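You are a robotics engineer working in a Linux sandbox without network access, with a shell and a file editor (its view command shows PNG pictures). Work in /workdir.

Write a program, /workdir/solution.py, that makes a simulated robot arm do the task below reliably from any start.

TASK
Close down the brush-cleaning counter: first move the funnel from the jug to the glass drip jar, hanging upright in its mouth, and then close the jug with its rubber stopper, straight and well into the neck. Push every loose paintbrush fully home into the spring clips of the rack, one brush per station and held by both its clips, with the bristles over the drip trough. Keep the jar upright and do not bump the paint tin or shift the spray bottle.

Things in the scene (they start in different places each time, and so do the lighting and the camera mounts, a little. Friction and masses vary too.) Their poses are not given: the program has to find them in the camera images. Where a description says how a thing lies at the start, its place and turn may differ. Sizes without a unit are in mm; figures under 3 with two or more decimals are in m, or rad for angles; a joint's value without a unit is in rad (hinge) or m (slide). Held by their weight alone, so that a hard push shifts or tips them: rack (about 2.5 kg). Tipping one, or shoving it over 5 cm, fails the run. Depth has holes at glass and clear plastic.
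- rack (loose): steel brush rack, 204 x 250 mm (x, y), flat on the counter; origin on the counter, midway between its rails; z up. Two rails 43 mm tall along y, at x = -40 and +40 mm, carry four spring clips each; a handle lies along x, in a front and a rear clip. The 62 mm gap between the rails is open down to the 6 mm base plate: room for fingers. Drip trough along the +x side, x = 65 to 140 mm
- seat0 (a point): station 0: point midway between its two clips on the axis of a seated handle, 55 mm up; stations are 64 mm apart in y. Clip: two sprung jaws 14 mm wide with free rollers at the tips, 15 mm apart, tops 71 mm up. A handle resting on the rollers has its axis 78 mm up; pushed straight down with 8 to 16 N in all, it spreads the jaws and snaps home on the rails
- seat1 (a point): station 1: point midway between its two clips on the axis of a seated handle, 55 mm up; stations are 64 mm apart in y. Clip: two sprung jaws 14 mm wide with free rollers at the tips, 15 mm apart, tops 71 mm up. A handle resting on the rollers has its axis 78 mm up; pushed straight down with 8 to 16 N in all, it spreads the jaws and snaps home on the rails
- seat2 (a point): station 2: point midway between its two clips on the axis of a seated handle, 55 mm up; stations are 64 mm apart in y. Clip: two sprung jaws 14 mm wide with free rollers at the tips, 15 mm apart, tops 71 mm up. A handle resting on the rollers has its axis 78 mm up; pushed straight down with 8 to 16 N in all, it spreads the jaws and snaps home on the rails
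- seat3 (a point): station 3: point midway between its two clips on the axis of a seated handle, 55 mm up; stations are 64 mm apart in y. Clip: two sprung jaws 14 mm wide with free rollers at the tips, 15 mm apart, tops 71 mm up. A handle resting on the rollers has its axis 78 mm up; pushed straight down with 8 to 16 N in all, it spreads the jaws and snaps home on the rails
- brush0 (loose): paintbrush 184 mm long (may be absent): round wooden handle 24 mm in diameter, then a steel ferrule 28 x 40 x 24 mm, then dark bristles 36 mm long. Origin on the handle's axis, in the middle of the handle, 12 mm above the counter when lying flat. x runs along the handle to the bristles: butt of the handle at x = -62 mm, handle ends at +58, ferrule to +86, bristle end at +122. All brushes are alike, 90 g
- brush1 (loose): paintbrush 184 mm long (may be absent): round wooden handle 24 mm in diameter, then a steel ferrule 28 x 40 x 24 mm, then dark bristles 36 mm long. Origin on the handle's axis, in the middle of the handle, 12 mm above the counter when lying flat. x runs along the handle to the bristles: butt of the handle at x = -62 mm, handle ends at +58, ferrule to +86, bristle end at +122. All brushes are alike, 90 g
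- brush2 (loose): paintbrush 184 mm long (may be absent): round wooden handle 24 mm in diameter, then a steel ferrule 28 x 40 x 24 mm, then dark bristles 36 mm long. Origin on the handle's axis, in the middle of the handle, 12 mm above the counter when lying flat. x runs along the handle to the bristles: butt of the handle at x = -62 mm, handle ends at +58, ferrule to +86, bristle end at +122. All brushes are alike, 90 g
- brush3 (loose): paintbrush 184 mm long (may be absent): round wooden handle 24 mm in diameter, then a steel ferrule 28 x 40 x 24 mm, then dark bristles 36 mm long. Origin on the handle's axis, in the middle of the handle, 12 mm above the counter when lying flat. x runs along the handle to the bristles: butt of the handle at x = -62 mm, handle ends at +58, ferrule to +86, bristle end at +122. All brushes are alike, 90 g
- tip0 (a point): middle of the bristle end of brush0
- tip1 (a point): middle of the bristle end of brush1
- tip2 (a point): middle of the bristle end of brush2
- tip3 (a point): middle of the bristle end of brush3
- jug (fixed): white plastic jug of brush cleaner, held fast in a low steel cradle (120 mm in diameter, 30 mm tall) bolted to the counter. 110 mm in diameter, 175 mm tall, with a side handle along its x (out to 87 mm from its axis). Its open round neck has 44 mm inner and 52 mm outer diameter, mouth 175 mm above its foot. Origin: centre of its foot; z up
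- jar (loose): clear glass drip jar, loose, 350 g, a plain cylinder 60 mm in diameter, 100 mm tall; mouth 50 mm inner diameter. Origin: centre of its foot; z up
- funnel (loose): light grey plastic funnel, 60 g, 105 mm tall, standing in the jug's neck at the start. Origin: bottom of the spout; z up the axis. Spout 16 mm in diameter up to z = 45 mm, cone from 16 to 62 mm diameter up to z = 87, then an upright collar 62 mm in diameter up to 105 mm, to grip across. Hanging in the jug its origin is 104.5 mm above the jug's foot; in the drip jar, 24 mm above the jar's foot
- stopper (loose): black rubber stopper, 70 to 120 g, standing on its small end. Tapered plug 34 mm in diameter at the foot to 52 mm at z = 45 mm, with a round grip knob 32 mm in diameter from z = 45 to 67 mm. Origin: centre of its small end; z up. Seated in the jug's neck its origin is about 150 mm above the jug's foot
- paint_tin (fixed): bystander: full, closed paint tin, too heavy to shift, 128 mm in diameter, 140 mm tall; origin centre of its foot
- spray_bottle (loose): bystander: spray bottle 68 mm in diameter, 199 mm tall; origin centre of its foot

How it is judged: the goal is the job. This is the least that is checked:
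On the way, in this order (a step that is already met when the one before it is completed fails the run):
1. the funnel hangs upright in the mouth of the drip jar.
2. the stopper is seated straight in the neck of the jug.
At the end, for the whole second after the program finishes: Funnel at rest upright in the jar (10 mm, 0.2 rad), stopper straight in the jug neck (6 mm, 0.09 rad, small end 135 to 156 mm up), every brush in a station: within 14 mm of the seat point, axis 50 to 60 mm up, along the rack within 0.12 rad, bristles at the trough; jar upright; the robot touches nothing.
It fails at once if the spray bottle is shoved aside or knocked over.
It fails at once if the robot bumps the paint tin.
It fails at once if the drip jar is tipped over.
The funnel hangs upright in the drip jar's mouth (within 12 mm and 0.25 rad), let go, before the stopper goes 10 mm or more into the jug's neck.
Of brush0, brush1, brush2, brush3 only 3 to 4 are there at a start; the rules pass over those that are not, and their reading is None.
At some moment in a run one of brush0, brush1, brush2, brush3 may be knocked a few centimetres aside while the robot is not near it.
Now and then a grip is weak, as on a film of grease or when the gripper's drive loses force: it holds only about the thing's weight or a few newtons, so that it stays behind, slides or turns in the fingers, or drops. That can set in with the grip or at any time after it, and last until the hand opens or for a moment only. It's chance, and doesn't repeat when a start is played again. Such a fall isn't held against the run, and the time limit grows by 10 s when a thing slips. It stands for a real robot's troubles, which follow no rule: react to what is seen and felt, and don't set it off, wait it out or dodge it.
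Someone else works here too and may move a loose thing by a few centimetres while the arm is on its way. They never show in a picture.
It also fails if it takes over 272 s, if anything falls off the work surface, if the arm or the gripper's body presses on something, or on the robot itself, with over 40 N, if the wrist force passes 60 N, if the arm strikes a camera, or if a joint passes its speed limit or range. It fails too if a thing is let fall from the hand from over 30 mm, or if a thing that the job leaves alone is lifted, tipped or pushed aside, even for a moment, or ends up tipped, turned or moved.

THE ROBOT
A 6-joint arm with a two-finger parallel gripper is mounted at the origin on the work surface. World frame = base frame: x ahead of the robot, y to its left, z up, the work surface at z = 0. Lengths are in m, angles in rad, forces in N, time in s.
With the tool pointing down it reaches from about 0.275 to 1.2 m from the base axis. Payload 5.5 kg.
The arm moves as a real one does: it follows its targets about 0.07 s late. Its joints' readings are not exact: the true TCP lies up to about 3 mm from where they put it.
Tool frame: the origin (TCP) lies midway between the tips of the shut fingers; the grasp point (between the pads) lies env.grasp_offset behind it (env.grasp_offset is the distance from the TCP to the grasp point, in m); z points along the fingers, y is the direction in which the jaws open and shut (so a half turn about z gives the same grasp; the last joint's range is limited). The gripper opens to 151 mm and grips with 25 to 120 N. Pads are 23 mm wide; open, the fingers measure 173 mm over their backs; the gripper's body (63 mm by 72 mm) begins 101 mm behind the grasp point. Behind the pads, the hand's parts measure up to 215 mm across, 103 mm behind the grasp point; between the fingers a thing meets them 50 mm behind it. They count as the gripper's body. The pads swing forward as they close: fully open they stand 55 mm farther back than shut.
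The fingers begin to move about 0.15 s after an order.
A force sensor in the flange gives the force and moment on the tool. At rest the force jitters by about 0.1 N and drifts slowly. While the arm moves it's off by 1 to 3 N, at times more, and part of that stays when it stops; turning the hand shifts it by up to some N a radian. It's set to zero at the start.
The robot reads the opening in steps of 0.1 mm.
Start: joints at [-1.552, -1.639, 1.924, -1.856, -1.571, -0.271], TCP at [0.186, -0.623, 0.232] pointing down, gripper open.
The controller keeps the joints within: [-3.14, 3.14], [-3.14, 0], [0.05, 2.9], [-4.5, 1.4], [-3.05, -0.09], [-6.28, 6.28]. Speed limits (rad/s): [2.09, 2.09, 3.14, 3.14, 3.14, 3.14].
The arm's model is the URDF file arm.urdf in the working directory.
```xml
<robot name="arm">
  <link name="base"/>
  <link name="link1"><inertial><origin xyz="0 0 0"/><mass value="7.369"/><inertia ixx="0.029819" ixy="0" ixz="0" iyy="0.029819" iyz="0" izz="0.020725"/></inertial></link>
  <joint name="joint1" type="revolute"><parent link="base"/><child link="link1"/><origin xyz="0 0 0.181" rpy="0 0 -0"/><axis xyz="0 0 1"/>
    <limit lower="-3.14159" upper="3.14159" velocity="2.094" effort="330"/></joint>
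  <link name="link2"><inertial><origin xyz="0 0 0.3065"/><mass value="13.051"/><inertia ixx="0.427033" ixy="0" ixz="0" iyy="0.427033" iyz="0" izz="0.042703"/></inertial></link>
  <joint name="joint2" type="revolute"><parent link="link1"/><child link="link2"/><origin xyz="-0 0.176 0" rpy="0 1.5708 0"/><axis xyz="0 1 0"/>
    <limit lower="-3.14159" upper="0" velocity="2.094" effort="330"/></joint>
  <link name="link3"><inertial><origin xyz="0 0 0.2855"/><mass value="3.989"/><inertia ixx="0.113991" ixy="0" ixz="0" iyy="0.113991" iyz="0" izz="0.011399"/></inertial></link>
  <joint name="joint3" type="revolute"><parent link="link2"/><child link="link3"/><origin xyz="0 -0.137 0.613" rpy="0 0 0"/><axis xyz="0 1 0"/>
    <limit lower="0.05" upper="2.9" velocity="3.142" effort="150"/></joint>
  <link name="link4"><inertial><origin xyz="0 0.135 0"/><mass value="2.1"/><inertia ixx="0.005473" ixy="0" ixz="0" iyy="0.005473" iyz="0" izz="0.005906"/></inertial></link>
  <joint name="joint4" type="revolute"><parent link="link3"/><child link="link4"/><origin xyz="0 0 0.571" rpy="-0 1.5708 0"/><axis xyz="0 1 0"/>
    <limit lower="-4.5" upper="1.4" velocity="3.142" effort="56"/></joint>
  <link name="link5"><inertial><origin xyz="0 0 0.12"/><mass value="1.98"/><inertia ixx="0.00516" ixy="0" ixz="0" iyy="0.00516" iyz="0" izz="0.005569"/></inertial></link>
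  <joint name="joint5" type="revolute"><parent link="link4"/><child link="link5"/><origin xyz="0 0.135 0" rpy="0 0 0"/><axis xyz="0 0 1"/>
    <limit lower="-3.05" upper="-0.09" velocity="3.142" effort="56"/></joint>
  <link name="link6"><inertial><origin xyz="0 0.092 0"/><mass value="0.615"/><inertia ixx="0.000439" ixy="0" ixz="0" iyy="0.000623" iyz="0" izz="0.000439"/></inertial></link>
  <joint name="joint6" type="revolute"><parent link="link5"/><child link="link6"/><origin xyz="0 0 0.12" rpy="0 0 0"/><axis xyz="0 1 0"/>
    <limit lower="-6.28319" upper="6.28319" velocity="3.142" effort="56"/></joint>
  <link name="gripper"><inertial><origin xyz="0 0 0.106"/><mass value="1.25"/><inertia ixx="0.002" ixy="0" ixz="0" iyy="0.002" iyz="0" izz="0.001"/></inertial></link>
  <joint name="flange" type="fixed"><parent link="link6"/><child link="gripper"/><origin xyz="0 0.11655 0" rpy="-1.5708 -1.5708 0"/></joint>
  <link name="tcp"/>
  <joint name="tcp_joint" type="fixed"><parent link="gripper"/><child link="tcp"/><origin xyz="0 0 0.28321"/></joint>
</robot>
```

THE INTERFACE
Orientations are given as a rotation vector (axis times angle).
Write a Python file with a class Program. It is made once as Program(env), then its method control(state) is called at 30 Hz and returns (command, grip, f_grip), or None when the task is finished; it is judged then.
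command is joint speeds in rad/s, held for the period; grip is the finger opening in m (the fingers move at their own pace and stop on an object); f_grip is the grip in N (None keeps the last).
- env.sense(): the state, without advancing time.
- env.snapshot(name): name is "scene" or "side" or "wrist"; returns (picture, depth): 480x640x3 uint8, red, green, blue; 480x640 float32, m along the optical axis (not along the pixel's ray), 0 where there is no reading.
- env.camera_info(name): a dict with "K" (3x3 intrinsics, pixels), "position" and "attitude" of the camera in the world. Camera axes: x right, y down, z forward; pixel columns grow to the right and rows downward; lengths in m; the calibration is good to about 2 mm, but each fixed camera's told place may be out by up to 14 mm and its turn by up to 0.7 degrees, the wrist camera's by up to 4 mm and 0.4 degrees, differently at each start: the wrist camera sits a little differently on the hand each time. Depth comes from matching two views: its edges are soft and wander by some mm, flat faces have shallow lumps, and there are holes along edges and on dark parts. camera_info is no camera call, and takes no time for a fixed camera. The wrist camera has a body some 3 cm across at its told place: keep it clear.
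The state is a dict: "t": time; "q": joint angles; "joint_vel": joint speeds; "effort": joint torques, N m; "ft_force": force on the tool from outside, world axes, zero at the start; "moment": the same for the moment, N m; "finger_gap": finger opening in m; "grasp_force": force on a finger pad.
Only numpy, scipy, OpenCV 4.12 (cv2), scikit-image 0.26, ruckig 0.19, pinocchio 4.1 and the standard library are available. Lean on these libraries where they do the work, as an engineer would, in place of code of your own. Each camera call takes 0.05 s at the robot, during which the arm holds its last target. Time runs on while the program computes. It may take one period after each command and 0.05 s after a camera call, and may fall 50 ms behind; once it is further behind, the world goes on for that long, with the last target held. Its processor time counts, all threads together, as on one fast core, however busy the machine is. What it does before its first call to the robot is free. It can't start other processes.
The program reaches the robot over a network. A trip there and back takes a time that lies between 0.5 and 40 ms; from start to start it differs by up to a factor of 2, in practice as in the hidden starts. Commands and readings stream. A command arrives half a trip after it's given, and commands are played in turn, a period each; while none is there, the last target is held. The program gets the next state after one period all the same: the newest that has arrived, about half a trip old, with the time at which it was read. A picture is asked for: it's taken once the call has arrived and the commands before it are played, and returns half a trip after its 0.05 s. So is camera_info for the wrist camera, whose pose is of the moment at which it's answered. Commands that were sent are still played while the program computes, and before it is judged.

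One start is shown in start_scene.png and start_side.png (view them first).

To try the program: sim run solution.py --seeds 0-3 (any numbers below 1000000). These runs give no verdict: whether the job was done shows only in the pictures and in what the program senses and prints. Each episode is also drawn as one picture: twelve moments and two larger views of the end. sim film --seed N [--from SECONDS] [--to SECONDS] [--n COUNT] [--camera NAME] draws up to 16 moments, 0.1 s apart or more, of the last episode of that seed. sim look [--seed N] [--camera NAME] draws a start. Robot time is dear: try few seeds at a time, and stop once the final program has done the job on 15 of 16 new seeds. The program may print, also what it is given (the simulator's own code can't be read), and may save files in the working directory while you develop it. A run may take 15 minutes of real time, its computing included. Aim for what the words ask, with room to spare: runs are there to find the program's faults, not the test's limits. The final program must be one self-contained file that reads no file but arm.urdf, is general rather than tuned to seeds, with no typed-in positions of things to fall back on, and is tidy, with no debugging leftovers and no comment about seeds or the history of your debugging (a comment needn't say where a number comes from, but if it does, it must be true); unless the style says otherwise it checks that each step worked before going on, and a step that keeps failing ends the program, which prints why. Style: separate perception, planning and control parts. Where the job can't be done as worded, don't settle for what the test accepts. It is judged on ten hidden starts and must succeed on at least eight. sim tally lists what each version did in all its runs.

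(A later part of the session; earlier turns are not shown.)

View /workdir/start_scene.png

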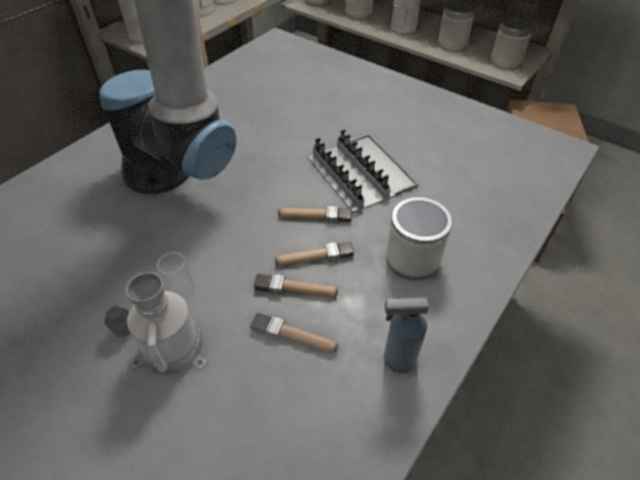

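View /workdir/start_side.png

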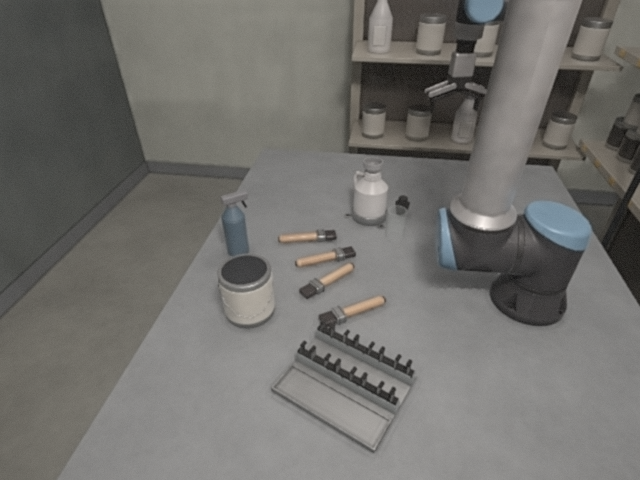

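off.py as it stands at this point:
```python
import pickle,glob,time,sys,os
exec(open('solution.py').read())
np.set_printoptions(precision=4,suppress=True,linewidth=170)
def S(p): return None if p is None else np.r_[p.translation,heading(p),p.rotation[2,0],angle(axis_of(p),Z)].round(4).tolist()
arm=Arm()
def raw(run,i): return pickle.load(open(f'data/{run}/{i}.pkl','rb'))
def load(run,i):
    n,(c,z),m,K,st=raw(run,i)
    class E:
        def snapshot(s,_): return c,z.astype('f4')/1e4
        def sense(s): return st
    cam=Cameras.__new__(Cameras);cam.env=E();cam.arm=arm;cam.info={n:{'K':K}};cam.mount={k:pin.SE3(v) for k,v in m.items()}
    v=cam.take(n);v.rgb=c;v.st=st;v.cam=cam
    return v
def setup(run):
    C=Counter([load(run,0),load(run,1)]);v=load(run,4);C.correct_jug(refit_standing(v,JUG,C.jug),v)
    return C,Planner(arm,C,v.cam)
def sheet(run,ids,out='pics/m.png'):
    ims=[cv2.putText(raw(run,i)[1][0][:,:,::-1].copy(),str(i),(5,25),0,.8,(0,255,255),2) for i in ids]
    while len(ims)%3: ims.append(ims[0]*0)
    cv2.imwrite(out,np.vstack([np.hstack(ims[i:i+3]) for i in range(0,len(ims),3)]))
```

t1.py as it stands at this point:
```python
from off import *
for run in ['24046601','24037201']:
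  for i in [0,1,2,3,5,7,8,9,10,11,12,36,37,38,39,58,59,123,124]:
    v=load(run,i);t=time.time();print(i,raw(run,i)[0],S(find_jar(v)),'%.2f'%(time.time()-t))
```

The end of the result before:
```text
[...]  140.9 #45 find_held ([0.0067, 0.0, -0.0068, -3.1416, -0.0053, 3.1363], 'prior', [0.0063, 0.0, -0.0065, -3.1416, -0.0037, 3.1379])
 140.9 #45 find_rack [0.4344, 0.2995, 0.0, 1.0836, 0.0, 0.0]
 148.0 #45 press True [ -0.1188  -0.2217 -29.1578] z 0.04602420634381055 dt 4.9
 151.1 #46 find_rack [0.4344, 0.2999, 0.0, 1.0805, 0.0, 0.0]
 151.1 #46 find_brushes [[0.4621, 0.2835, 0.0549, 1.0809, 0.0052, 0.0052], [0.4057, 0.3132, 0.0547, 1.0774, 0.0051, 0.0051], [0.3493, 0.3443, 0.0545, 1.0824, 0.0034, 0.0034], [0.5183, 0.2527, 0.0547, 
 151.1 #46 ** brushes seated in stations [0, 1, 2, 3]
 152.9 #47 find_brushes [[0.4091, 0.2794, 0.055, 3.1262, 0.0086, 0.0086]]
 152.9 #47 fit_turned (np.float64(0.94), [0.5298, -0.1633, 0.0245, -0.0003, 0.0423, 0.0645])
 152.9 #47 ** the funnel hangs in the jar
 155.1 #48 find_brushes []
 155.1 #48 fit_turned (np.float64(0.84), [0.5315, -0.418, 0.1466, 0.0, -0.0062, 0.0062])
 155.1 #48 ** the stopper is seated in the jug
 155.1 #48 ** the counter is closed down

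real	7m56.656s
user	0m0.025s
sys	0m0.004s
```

```bash
cd /workdir; cat > t1.py <<'E'
from off import *
for run,t0,t1 in [('24612184',16.5,21.5),('24556415',15.3,16.6)]:
  tr=pickle.load(open(f'data/{run}/trace.pkl','rb'))
  for st,q,o in tr[::3]:
    if t0<st['t']<t1: print('%.2f'%st['t'],arm.pose(st['q']).translation,st['ft_force'].round(1))
tr=pickle.load(open(f'data/24612184/trace.pkl','rb'))
for st,q,o in tr[::5]:
    if 38<st['t']<42.5 or 64<st['t']<70: print('%.2f'%st['t'],arm.pose(st['q']).translation,st['ft_force'].round(1))
E
python t1.py; grep -E "jar|turned" data/24556415/ev.txt | cut -c1-120;  awk '$1>127' data/24556415/ev.txt; grep -E "^ *(96.4|121.6) " data/24612184/ev.txt
```

View /workdir/pics/film_12_3.png

```text
16.51 [ 0.5196 -0.1649  0.2084] [-2.4  0.7 -1.5]
16.61 [ 0.5197 -0.1649  0.2055] [-3.1  1.6 -0.8]
17.02 [ 0.5199 -0.1651  0.2057] [-2.8  1.1 -0.3]
17.12 [ 0.5195 -0.1654  0.206 ] [-2.8  1.7 -0.5]
17.22 [ 0.519  -0.1657  0.2064] [-3.1  1.3 -0.5]
17.32 [ 0.519  -0.1657  0.2064] [-3.   1.3 -0.8]
17.42 [ 0.519  -0.1657  0.2064] [-3.   1.4 -0.6]
17.52 [ 0.5191 -0.1658  0.2058] [-2.8  1.2  0.1]
17.62 [ 0.5192 -0.1659  0.2019] [-2.3  0.8  1. ]
17.72 [ 0.5191 -0.1658  0.1945] [-2.8  0.9 -0.4]
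17.82 [ 0.519  -0.1657  0.1864] [-2.4  1.1 -0.2]
17.92 [ 0.519  -0.1657  0.1784] [-2.7  0.5 -0.3]
18.02 [ 0.519  -0.1657  0.1704] [-2.9  0.1  0.3]
18.12 [ 0.519  -0.1657  0.1624] [-2.3  1.7 -0.3]
18.22 [ 0.519  -0.1657  0.1544] [-2.1  1.1  0.2]
18.32 [ 0.519  -0.1657  0.1464] [-1.9  1.5 -0.1]
18.42 [ 0.519  -0.1657  0.1384] [-2.9  1.  -0.4]
18.52 [ 0.519  -0.1657  0.1308] [-2.5  2.2  1.1]
18.62 [ 0.5189 -0.1656  0.1262] [-2.8  1.2 -1.1]
18.72 [ 0.5189 -0.1657  0.1253] [-2.2  1.  -0.3]
18.82 [ 0.519  -0.1657  0.1254] [-2.1  1.1 -0.2]
18.92 [ 0.519  -0.1658  0.1254] [-2.4  1.1 -0.1]
19.02 [ 0.5191 -0.1658  0.1253] [-2.3  1.2 -0.2]
19.12 [ 0.5191 -0.1658  0.1246] [-2.4  1.1  0.1]
19.22 [ 0.5191 -0.1658  0.1232] [-2.2  1.1 -0. ]
19.32 [ 0.5191 -0.1658  0.1217] [-1.9  1.3  0.3]
19.42 [ 0.5191 -0.1658  0.1202] [-2.1  1.  -0.4]
19.52 [ 0.5191 -0.1658  0.1187] [-1.9  1.1 -0.1]
19.62 [ 0.5191 -0.1658  0.1172] [-2.9  1.   0.1]
19.72 [ 0.5191 -0.1658  0.1157] [-2.2  0.6  0.2]
19.82 [ 0.5191 -0.1658  0.1142] [-2.1  1.1  0. ]
19.92 [ 0.5191 -0.1658  0.1127] [-2.4  1.4 -0.2]
20.02 [ 0.5191 -0.1658  0.1112] [-2.2  1.2 -0.2]
20.12 [ 0.5191 -0.1658  0.1097] [-2.2  1.2 -0.1]
20.22 [ 0.5191 -0.1658  0.1082] [-2.5  1.4 -0.3]
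20.32 [ 0.5191 -0.1658  0.1067] [-2.3  1.3  0.2]
20.42 [ 0.5191 -0.1658  0.1052] [-2.5  1.  -0.1]
20.52 [ 0.5191 -0.1658  0.1038] [-2.4  0.9 -0.3]
20.62 [ 0.519  -0.1657  0.1027] [-2.1  1.2 -0.5]
20.72 [ 0.519  -0.1657  0.1025] [-2.   1.2 -0.3]
20.82 [ 0.5191 -0.1657  0.1025] [-2.2  1.3 -0.2]
20.92 [ 0.519  -0.1657  0.1025] [-2.6  1.1  0.1]
21.02 [ 0.519  -0.1658  0.1025] [-2.6  1.2  0.1]
21.12 [ 0.519  -0.1658  0.1025] [-2.7  1.1  0.1]
21.22 [ 0.519  -0.1658  0.1025] [-2.6  1.5  0. ]
21.32 [ 0.519  -0.1657  0.1025] [-2.6  1.2 -0.1]
21.42 [ 0.5189 -0.1656  0.1043] [-2.3  1.5 -1.4]
15.34 [ 0.357  -0.3414  0.3423] [-3.3 -0.9 -1.2]
15.44 [ 0.3348 -0.3245  0.3371] [-3.7 -2.1 -1.4]
15.54 [ 0.3218 -0.3137  0.333 ] [-2.5 -1.3 -1.5]
15.64 [ 0.3164 -0.3091  0.3311] [-1.7 -1.1 -0.6]
15.74 [ 0.3155 -0.3083  0.3307] [-0.7 -1.9 -0.9]
15.84 [ 0.3156 -0.3085  0.3299] [-1.  -2.2 -0.1]
15.94 [ 0.3157 -0.3086  0.3247] [-1.4 -2.3  0.7]
16.04 [ 0.3157 -0.3087  0.3119] [-2.8 -2.8  0.1]
16.14 [ 0.3157 -0.3087  0.2916] [-2.6 -2.2  0.1]
16.24 [ 0.3157 -0.3086  0.267 ] [-1.3 -2.4  0.2]
16.34 [ 0.3156 -0.3084  0.2427] [-1.6 -2.9 -1.9]
16.44 [ 0.3155 -0.3081  0.2228] [-2.2 -1.8 -2.2]
16.54 [ 0.3155 -0.308   0.2107] [-2.1 -2.2 -2.3]
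38.13 [ 0.5313 -0.4205  0.2217] [-2.5  1.1 -0.9]
38.30 [ 0.5313 -0.4205  0.2184] [-3.3  1.  -0.8]
38.47 [ 0.5313 -0.4205  0.2151] [-2.7  0.9 -0.7]
38.63 [ 0.5313 -0.4205  0.2117] [-2.5  1.6 -0.5]
38.80 [ 0.5312 -0.4204  0.2095] [-2.7  2.  -0.7]
38.97 [ 0.5313 -0.4205  0.2094] [-2.8  1.7 -0.3]
39.13 [ 0.5313 -0.4205  0.209 ] [-2.4  1.6 -0.4]
39.30 [ 0.5313 -0.4205  0.2077] [-2.9  1.1 -0.9]
39.47 [ 0.5313 -0.4205  0.2065] [-2.8  0.9 -0.8]
39.63 [ 0.5313 -0.4205  0.2052] [-2.6  0.9 -1. ]
39.80 [ 0.5313 -0.4205  0.204 ] [-3.   0.9 -0.6]
39.97 [ 0.5313 -0.4205  0.2027] [-3.3  1.1 -0.9]
40.13 [ 0.5313 -0.4205  0.2015] [-2.8  0.8 -0.8]
40.30 [ 0.5313 -0.4205  0.2002] [-2.6  1.  -0.8]
40.47 [ 0.5313 -0.4205  0.199 ] [-2.5  1.3 -0.5]
40.63 [ 0.5314 -0.4205  0.1978] [-1.9  1.7  0.3]
40.80 [ 0.5315 -0.4205  0.1967] [-1.   3.   1.3]
40.97 [ 0.5317 -0.4205  0.1956] [-0.2  3.9  2.3]
41.13 [ 0.5318 -0.4204  0.1947] [-0.7  5.2  6.2]
41.30 [ 0.5319 -0.4205  0.1941] [-2.3  7.2 11.9]
41.47 [ 0.532  -0.4205  0.1938] [-4.   8.5 15.9]
41.63 [ 0.532  -0.4205  0.1936] [-4.7  8.4 18.1]
41.80 [ 0.532  -0.4204  0.1935] [-5.5  8.8 20.1]
41.97 [ 0.532  -0.4204  0.1934] [-5.7  8.6 21.3]
42.13 [ 0.532  -0.4204  0.1933] [-5.8  8.2 22.2]
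42.30 [ 0.5318 -0.4202  0.1928] [-2.6  1.1  0.9]
42.47 [ 0.5313 -0.4197  0.1916] [-2.5  1.1  0.5]
64.03 [0.5216 0.2589 0.0863] [-1.7  1.8 -0.8]
64.20 [0.5216 0.2589 0.083 ] [-2.2  2.1 -0.7]
64.37 [0.5216 0.2589 0.0796] [-1.7  2.  -0.7]
64.53 [0.5216 0.2589 0.0763] [-1.5  1.4 -0.7]
64.70 [0.5215 0.2589 0.0744] [-1.6  1.9 -0.7]
64.87 [0.5216 0.2589 0.0743] [-1.8  2.  -0.5]
65.03 [0.5216 0.2589 0.0739] [-1.9  2.  -0.4]
65.20 [0.5216 0.2589 0.0725] [-2.1  2.2 -0.8]
65.37 [0.5216 0.2589 0.0712] [-2.1  2.2 -0.7]
65.53 [0.5216 0.259  0.07  ] [-4.6  3.   2.9]
65.70 [0.5215 0.2592 0.0689] [-6.4  4.1  5.3]
65.87 [0.5217 0.2592 0.0682] [-4.9  3.4  7.7]
66.03 [0.522  0.2592 0.0675] [-3.8  2.9  8.8]
66.20 [0.522  0.2592 0.0667] [-3.7  3.2  8.9]
66.37 [0.522  0.2592 0.0659] [-3.5  3.1  8.6]
66.53 [0.5219 0.2592 0.065 ] [-3.3  3.   8.2]
66.70 [0.5219 0.2592 0.0641] [-3.5  3.   7.5]
66.87 [0.5218 0.2592 0.0631] [-3.6  3.   6.3]
67.03 [0.5217 0.2592 0.0621] [-3.3  3.2  6. ]
67.20 [0.5216 0.2592 0.0611] [-3.3  2.9  4.8]
67.37 [0.5215 0.2591 0.0599] [-2.6  3.1  3.8]
67.53 [0.5215 0.2591 0.0588] [-2.9  2.5  2.8]
67.70 [0.5214 0.2591 0.0575] [-2.3  2.5  1.5]
67.87 [0.5213 0.2591 0.0562] [-2.5  2.8  0.3]
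68.03 [0.5212 0.2591 0.0549] [-2.6  2.8 -1. ]
68.20 [0.5211 0.259  0.0535] [-2.   2.7 -2. ]
68.37 [0.521  0.259  0.0521] [-1.9  2.3 -3.3]
68.53 [0.5209 0.259  0.0507] [-1.7  2.2 -4.6]
68.70 [0.5208 0.259  0.0494] [-1.9  2.5 -4.5]
68.87 [0.5208 0.259  0.0481] [-1.6  2.3 -4.8]
69.03 [0.5209 0.259  0.0469] [-6.7  0.7  7.2]
69.20 [0.5215 0.2592 0.0467] [-8.7  1.4 16.9]
69.37 [0.5217 0.2592 0.0466] [-9.8  0.9 21.5]
69.53 [0.5218 0.2592 0.0466] [-10.1   0.8  23.4]
69.70 [0.5217 0.2592 0.0466] [-9.6  0.8 23.1]
69.87 [0.5208 0.2591 0.0455] [-1.6  1.7 -0. ]
   0.0 #1 find_jar [0.3142, -0.3077, 0.0, 0.0, 0.0, 0.0]
   6.5 #5 fit_turned (np.float64(0.95), [0.557, -0.4345, 0.1054, 0.0, 0.0068, 0.0094])
   8.1 #6 fit_turned (np.float64(0.94), [0.5557, -0.4347, 0.1052, -0.0001, -0.0092, 0.0118])
  16.7 #7 find_jar [0.3054, -0.288, 0.0, 0.0, 0.0, 0.0]
  18.7 #8 find_jar [0.3055, -0.2881, 0.0, 0.0, 0.0, 0.0]
  25.2 #9 fit_turned (np.float64(0.96), [0.307, -0.2882, 0.0241, 0.0001, 0.0146, 0.0158])
  25.2 #9 ** the funnel hangs in the jar
  26.7 #10 fit_turned (np.float64(0.83), [0.4266, -0.4579, -0.0, -0.0, -0.0053, 0.0111])
  29.1 #11 fit_turned (np.float64(0.81), [0.4265, -0.4565, -0.0004, -0.0, -0.0081, 0.0091])
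  46.6 #13 fit_turned (np.float64(0.86), [0.5572, -0.4333, 0.147, 0.0, -0.0014, 0.0098])
 140.9 #56 fit_turned (np.float64(0.93), [0.3058, -0.2873, 0.0242, 0.0, 0.0123, 0.0124])
 140.9 #56 ** the funnel hangs in the jar
 143.2 #57 fit_turned (np.float64(0.87), [0.5556, -0.4331, 0.1469, 0.0, 0.0039, 0.0065])
 127.9 #39 find_rack [0.4635, 0.4127, 0.0, 1.2033, 0.0, 0.0]
 127.9 #39 find_brushes [[0.493, 0.3998, 0.0547, 1.209, 0.0048, 0.0048], [0.4331, 0.4224, 0.0548, 1.2007, 0.0052, 0.0052], [0.5519, 0.3755, 0.0548, 1.2066, 0.0051, 0.0051], [0.5207, 0.4133, 0.0345, 2.7796, -0.1573, 0.1579]]
 127.9 #39 ** brushes seated in stations [0, 1, 2]
 127.9 #41 find_brushes [[0.4875, 0.3996, 0.0547, 1.1877, 0.0152, 0.0152], [0.5468, 0.379, 0.0542, 1.1806, -0.0074, 0.0074], [0.4279, 0.417, 0.056, 1.2393, -0.0152, 0.0152], [0.4522, 0.4521, 0.034, 2.8011, -0.0322, 0.0322], [0.5145, 0.4149, 0.0147, 2.9097, -0.2687, 0.272]]
 127.9 #41 find_brushes [[0.4935, 0.4011, 0.0552, 1.21, 0.0224, 0.0224], [0.4341, 0.4241, 0.0557, 1.2024, 0.0048, 0.0048], [0.5512, 0.377, 0.0541, 1.2237, 0.0262, 0.0262], [0.4475, 0.3916, 0.0399, -0.6249, 0.0684, 0.0684]]
 129.0 #42 find_brushes [[0.4926, 0.3992, 0.0548, 1.2038, 0.0049, 0.0049], [0.5521, 0.3762, 0.0549, 1.1947, 0.0073, 0.0073], [0.4331, 0.4223, 0.055, 1.2013, 0.0017, 0.0017], [0.4893, 0.4322, 0.0382, -0.1304, 0.0069, 0.0069]]
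 129.0 #42 grasp None
 129.0 #42 ** there is no room to grip the brush
 130.0 #43 find_rack [0.4632, 0.413, 0.0, 1.2047, 0.0, 0.0]
 130.0 #43 find_brushes [[0.5519, 0.3758, 0.055, 1.2126, 0.0025, 0.0025], [0.4334, 0.4226, 0.0548, 1.1977, 0.0058, 0.0058], [0.4927, 0.3988, 0.0547, 1.2127, 0.0007, 0.0007], [0.5098, 0.4171, 0.0402, -0.3787, -0.0179, 0.0179]]
 130.0 #43 ** brushes seated in stations [0, 1, 2]
 130.0 #45 find_brushes [[0.4862, 0.3972, 0.0546, 1.1812, 0.0117, 0.0117], [0.5464, 0.3775, 0.0535, 1.1982, 0.0315, 0.0315], [0.4269, 0.4199, 0.0545, 1.2538, 0.0266, 0.0266], [0.508, 0.4211, 0.0443, 2.7879, -0.073, 0.073], [0.4421, 0.4498, 0.0199, 2.6273, 0.2411, 0.2435], [0.5374, 0.396, 0.0312, 1.311, -0.3701, 0.3791]]
 130.0 #45 find_brushes [[0.4922, 0.3992, 0.0544, 1.2252, 0.0087, 0.0087], [0.552, 0.3765, 0.0548, 1.1685, 0.012, 0.012], [0.4338, 0.4247, 0.0553, 1.2234, 0.0021, 0.0021], [0.4616, 0.3719, 0.045, 2.7826, -0.0614, 0.0614]]
 131.2 #46 find_brushes [[0.4333, 0.4229, 0.0547, 1.2004, -0.0003, 0.0003], [0.5523, 0.3753, 0.0548, 1.2193, 0.0057, 0.0057], [0.493, 0.3992, 0.0547, 1.1946, 0.0025, 0.0025]]
 132.2 #47 find_brushes [[0.5524, 0.3759, 0.0549, 1.2142, 0.0049, 0.0049], [0.4927, 0.3992, 0.0549, 1.205, 0.0016, 0.0016], [0.4328, 0.4224, 0.0547, 1.1941, 0.0058, 0.0058], [0.5169, 0.4374, 0.0415, -0.3617, 0.0226, 0.0226]]
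 132.2 #47 grasp None
 132.2 #47 ** there is no room to grip the brush
 133.2 #48 find_rack [0.4635, 0.4129, 0.0, 1.2052, 0.0, 0.0]
 133.2 #48 find_brushes [[0.5521, 0.3759, 0.0549, 1.2104, 0.0033, 0.0033], [0.4931, 0.3991, 0.0548, 1.2023, 0.0005, 0.0005], [0.4331, 0.4224, 0.0547, 1.2076, 0.0072, 0.0072], [0.5248, 0.4161, 0.0184, 3.0667, -0.3878, 0.3983]]
 133.2 #48 ** brushes seated in stations [0, 1, 2]
 133.2 #50 find_brushes [[0.5466, 0.38, 0.0542, 1.2113, 0.0048, 0.0048], [0.4875, 0.3996, 0.0543, 1.2066, 0.0294, 0.0294], [0.4265, 0.4144, 0.0551, 1.2426, 0.0079, 0.0079], [0.5152, 0.4293, 0.0336, 2.6467, -0.0036, 0.0036], [0.3903, 0.4695, 0.012, 3.0281, -0.679, 0.7464], [0.4932, 0.4223, 0.0088, 2.7837, 0.0314, 0.0314]]
 133.2 #50 find_brushes [[0.4931, 0.3997, 0.0549, 1.1768, 0.0332, 0.0332], [0.4343, 0.4225, 0.0556, 1.2171, -0.0199, 0.0199], [0.5533, 0.3758, 0.0546, 1.2107, 0.0077, 0.0077], [0.4614, 0.371, 0.0472, 2.7432, -0.1168, 0.1171]]
 134.3 #51 find_brushes [[0.5523, 0.376, 0.0548, 1.2018, 0.003, 0.003], [0.4335, 0.4225, 0.0548, 1.1924, 0.0024, 0.0024], [0.4927, 0.3993, 0.0548, 1.2057, 0.0018, 0.0018]]
 135.2 #52 find_brushes [[0.433, 0.423, 0.0547, 1.2011, 0.0053, 0.0053], [0.4927, 0.3992, 0.0548, 1.1972, 0.0061, 0.0061], [0.5522, 0.3759, 0.0548, 1.2094, 0.0052, 0.0052]]
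 136.2 #53 find_brushes [[0.4925, 0.3992, 0.0548, 1.192, 0.0057, 0.0057], [0.5522, 0.376, 0.0549, 1.2082, 0.0039, 0.0039], [0.4326, 0.4225, 0.0548, 1.2034, 0.004, 0.004]]
 137.3 #54 find_brushes [[0.5527, 0.3757, 0.0549, 1.2221, 0.0071, 0.0071], [0.4929, 0.3988, 0.0548, 1.2075, 0.0019, 0.0019], [0.4332, 0.4223, 0.0547, 1.2116, 0.0042, 0.0042]]
 138.3 #55 find_brushes [[0.4331, 0.4223, 0.0549, 1.1986, 0.0037, 0.0037], [0.493, 0.4, 0.0546, 1.2082, 0.0026, 0.0026], [0.552, 0.3756, 0.0551, 1.2108, 0.0054, 0.0054]]
 140.9 #56 find_brushes []
 140.9 #56 fit_turned (np.float64(0.93), [0.3058, -0.2873, 0.0242, 0.0, 0.0123, 0.0124])
 140.9 #56 ** the funnel hangs in the jar
 143.2 #57 find_brushes []
 143.2 #57 fit_turned (np.float64(0.87), [0.5556, -0.4331, 0.1469, 0.0, 0.0039, 0.0065])
 143.2 #57 ** the stopper is seated in the jug
 143.2 #57 ** the counter is closed down
  96.4 #28 find_rack [0.4333, 0.2968, 0.0, 1.0851, 0.0, 0.0]
  96.4 #28 find_brushes [[0.4614, 0.2818, 0.0548, 1.0944, 0.0006, 0.0006], [0.5183, 0.2518, 0.0547, 1.0874, 0.0016, 0.0016]]
  96.4 #28 ** brushes seated in stations [0, 1]
  96.4 #30 find_brushes [[0.4413, -0.018, 0.0093, -1.8591, 0.0042, 0.0042], [0.3515, -0.1724, 0.011, -0.2136, 0.0336, 0.0336], [0.516, 0.2463, 0.0553, 1.0595, 0.0046, 0.0046], [0.4601, 0.276, 0.0538, 1.0789, 0.0062, 0.0062], [0.4937, 0.3118, 0.0453, 2.7354, 0.0516, 0.0516], [0.4616, 0.2954, 0.0309, 0.6313, -0.3831, 0.3932]]
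  96.4 #30 find_brushes [[0.5163, 0.2542, 0.0549, 1.0878, -0.0045, 0.0045], [0.4591, 0.2836, 0.0542, 1.0964, -0.0009, 0.0009], [0.437, -0.022, 0.0119, -1.9057, 0.0058, 0.0058], [0.2873, -0.1598, 0.0007, 3.058, -0.2096, 0.2112], [0.4936, 0.2502, 0.0361, -0.0202, -0.0129, 0.0129]]
 121.6 #36 find_rack [0.4345, 0.2997, 0.0, 1.082, 0.0, 0.0]
 121.6 #36 find_brushes [[0.4623, 0.2833, 0.0548, 1.093, 0.0033, 0.0033], [0.5183, 0.2528, 0.0547, 1.0871, 0.0011, 0.0011], [0.4054, 0.3124, 0.0547, 1.0869, 0.0033, 0.0033]]
 121.6 #36 ** brushes seated in stations [0, 1, 2]
 121.6 #38 find_brushes [[0.3559, -0.1728, 0.012, -0.223, 0.0531, 0.0531], [0.5175, 0.2472, 0.0544, 1.0469, -0.0022, 0.0022], [0.4045, 0.3035, 0.0528, 1.1441, -0.01, 0.01], [0.46, 0.2751, 0.052, 1.0961, 0.0065, 0.0065], [0.4783, 0.3073, 0.0416, 2.6238, 0.1032, 0.1034], [0.4144, 0.2662, 0.0575, 2.6502, -0.2054, 0.2069]]
 121.6 #38 find_brushes [[0.4012, 0.3093, 0.0541, 1.0787, 0.0399, 0.0399], [0.4587, 0.2814, 0.0547, 1.0878, 0.0063, 0.0063], [0.5161, 0.2543, 0.0543, 1.0794, 0.0107, 0.0107], [0.3568, -0.1738, 0.0082, -0.2193, 0.0751, 0.0752], [0.4268, 0.263, 0.0324, 2.7445, 0.0074, 0.0074]]
```

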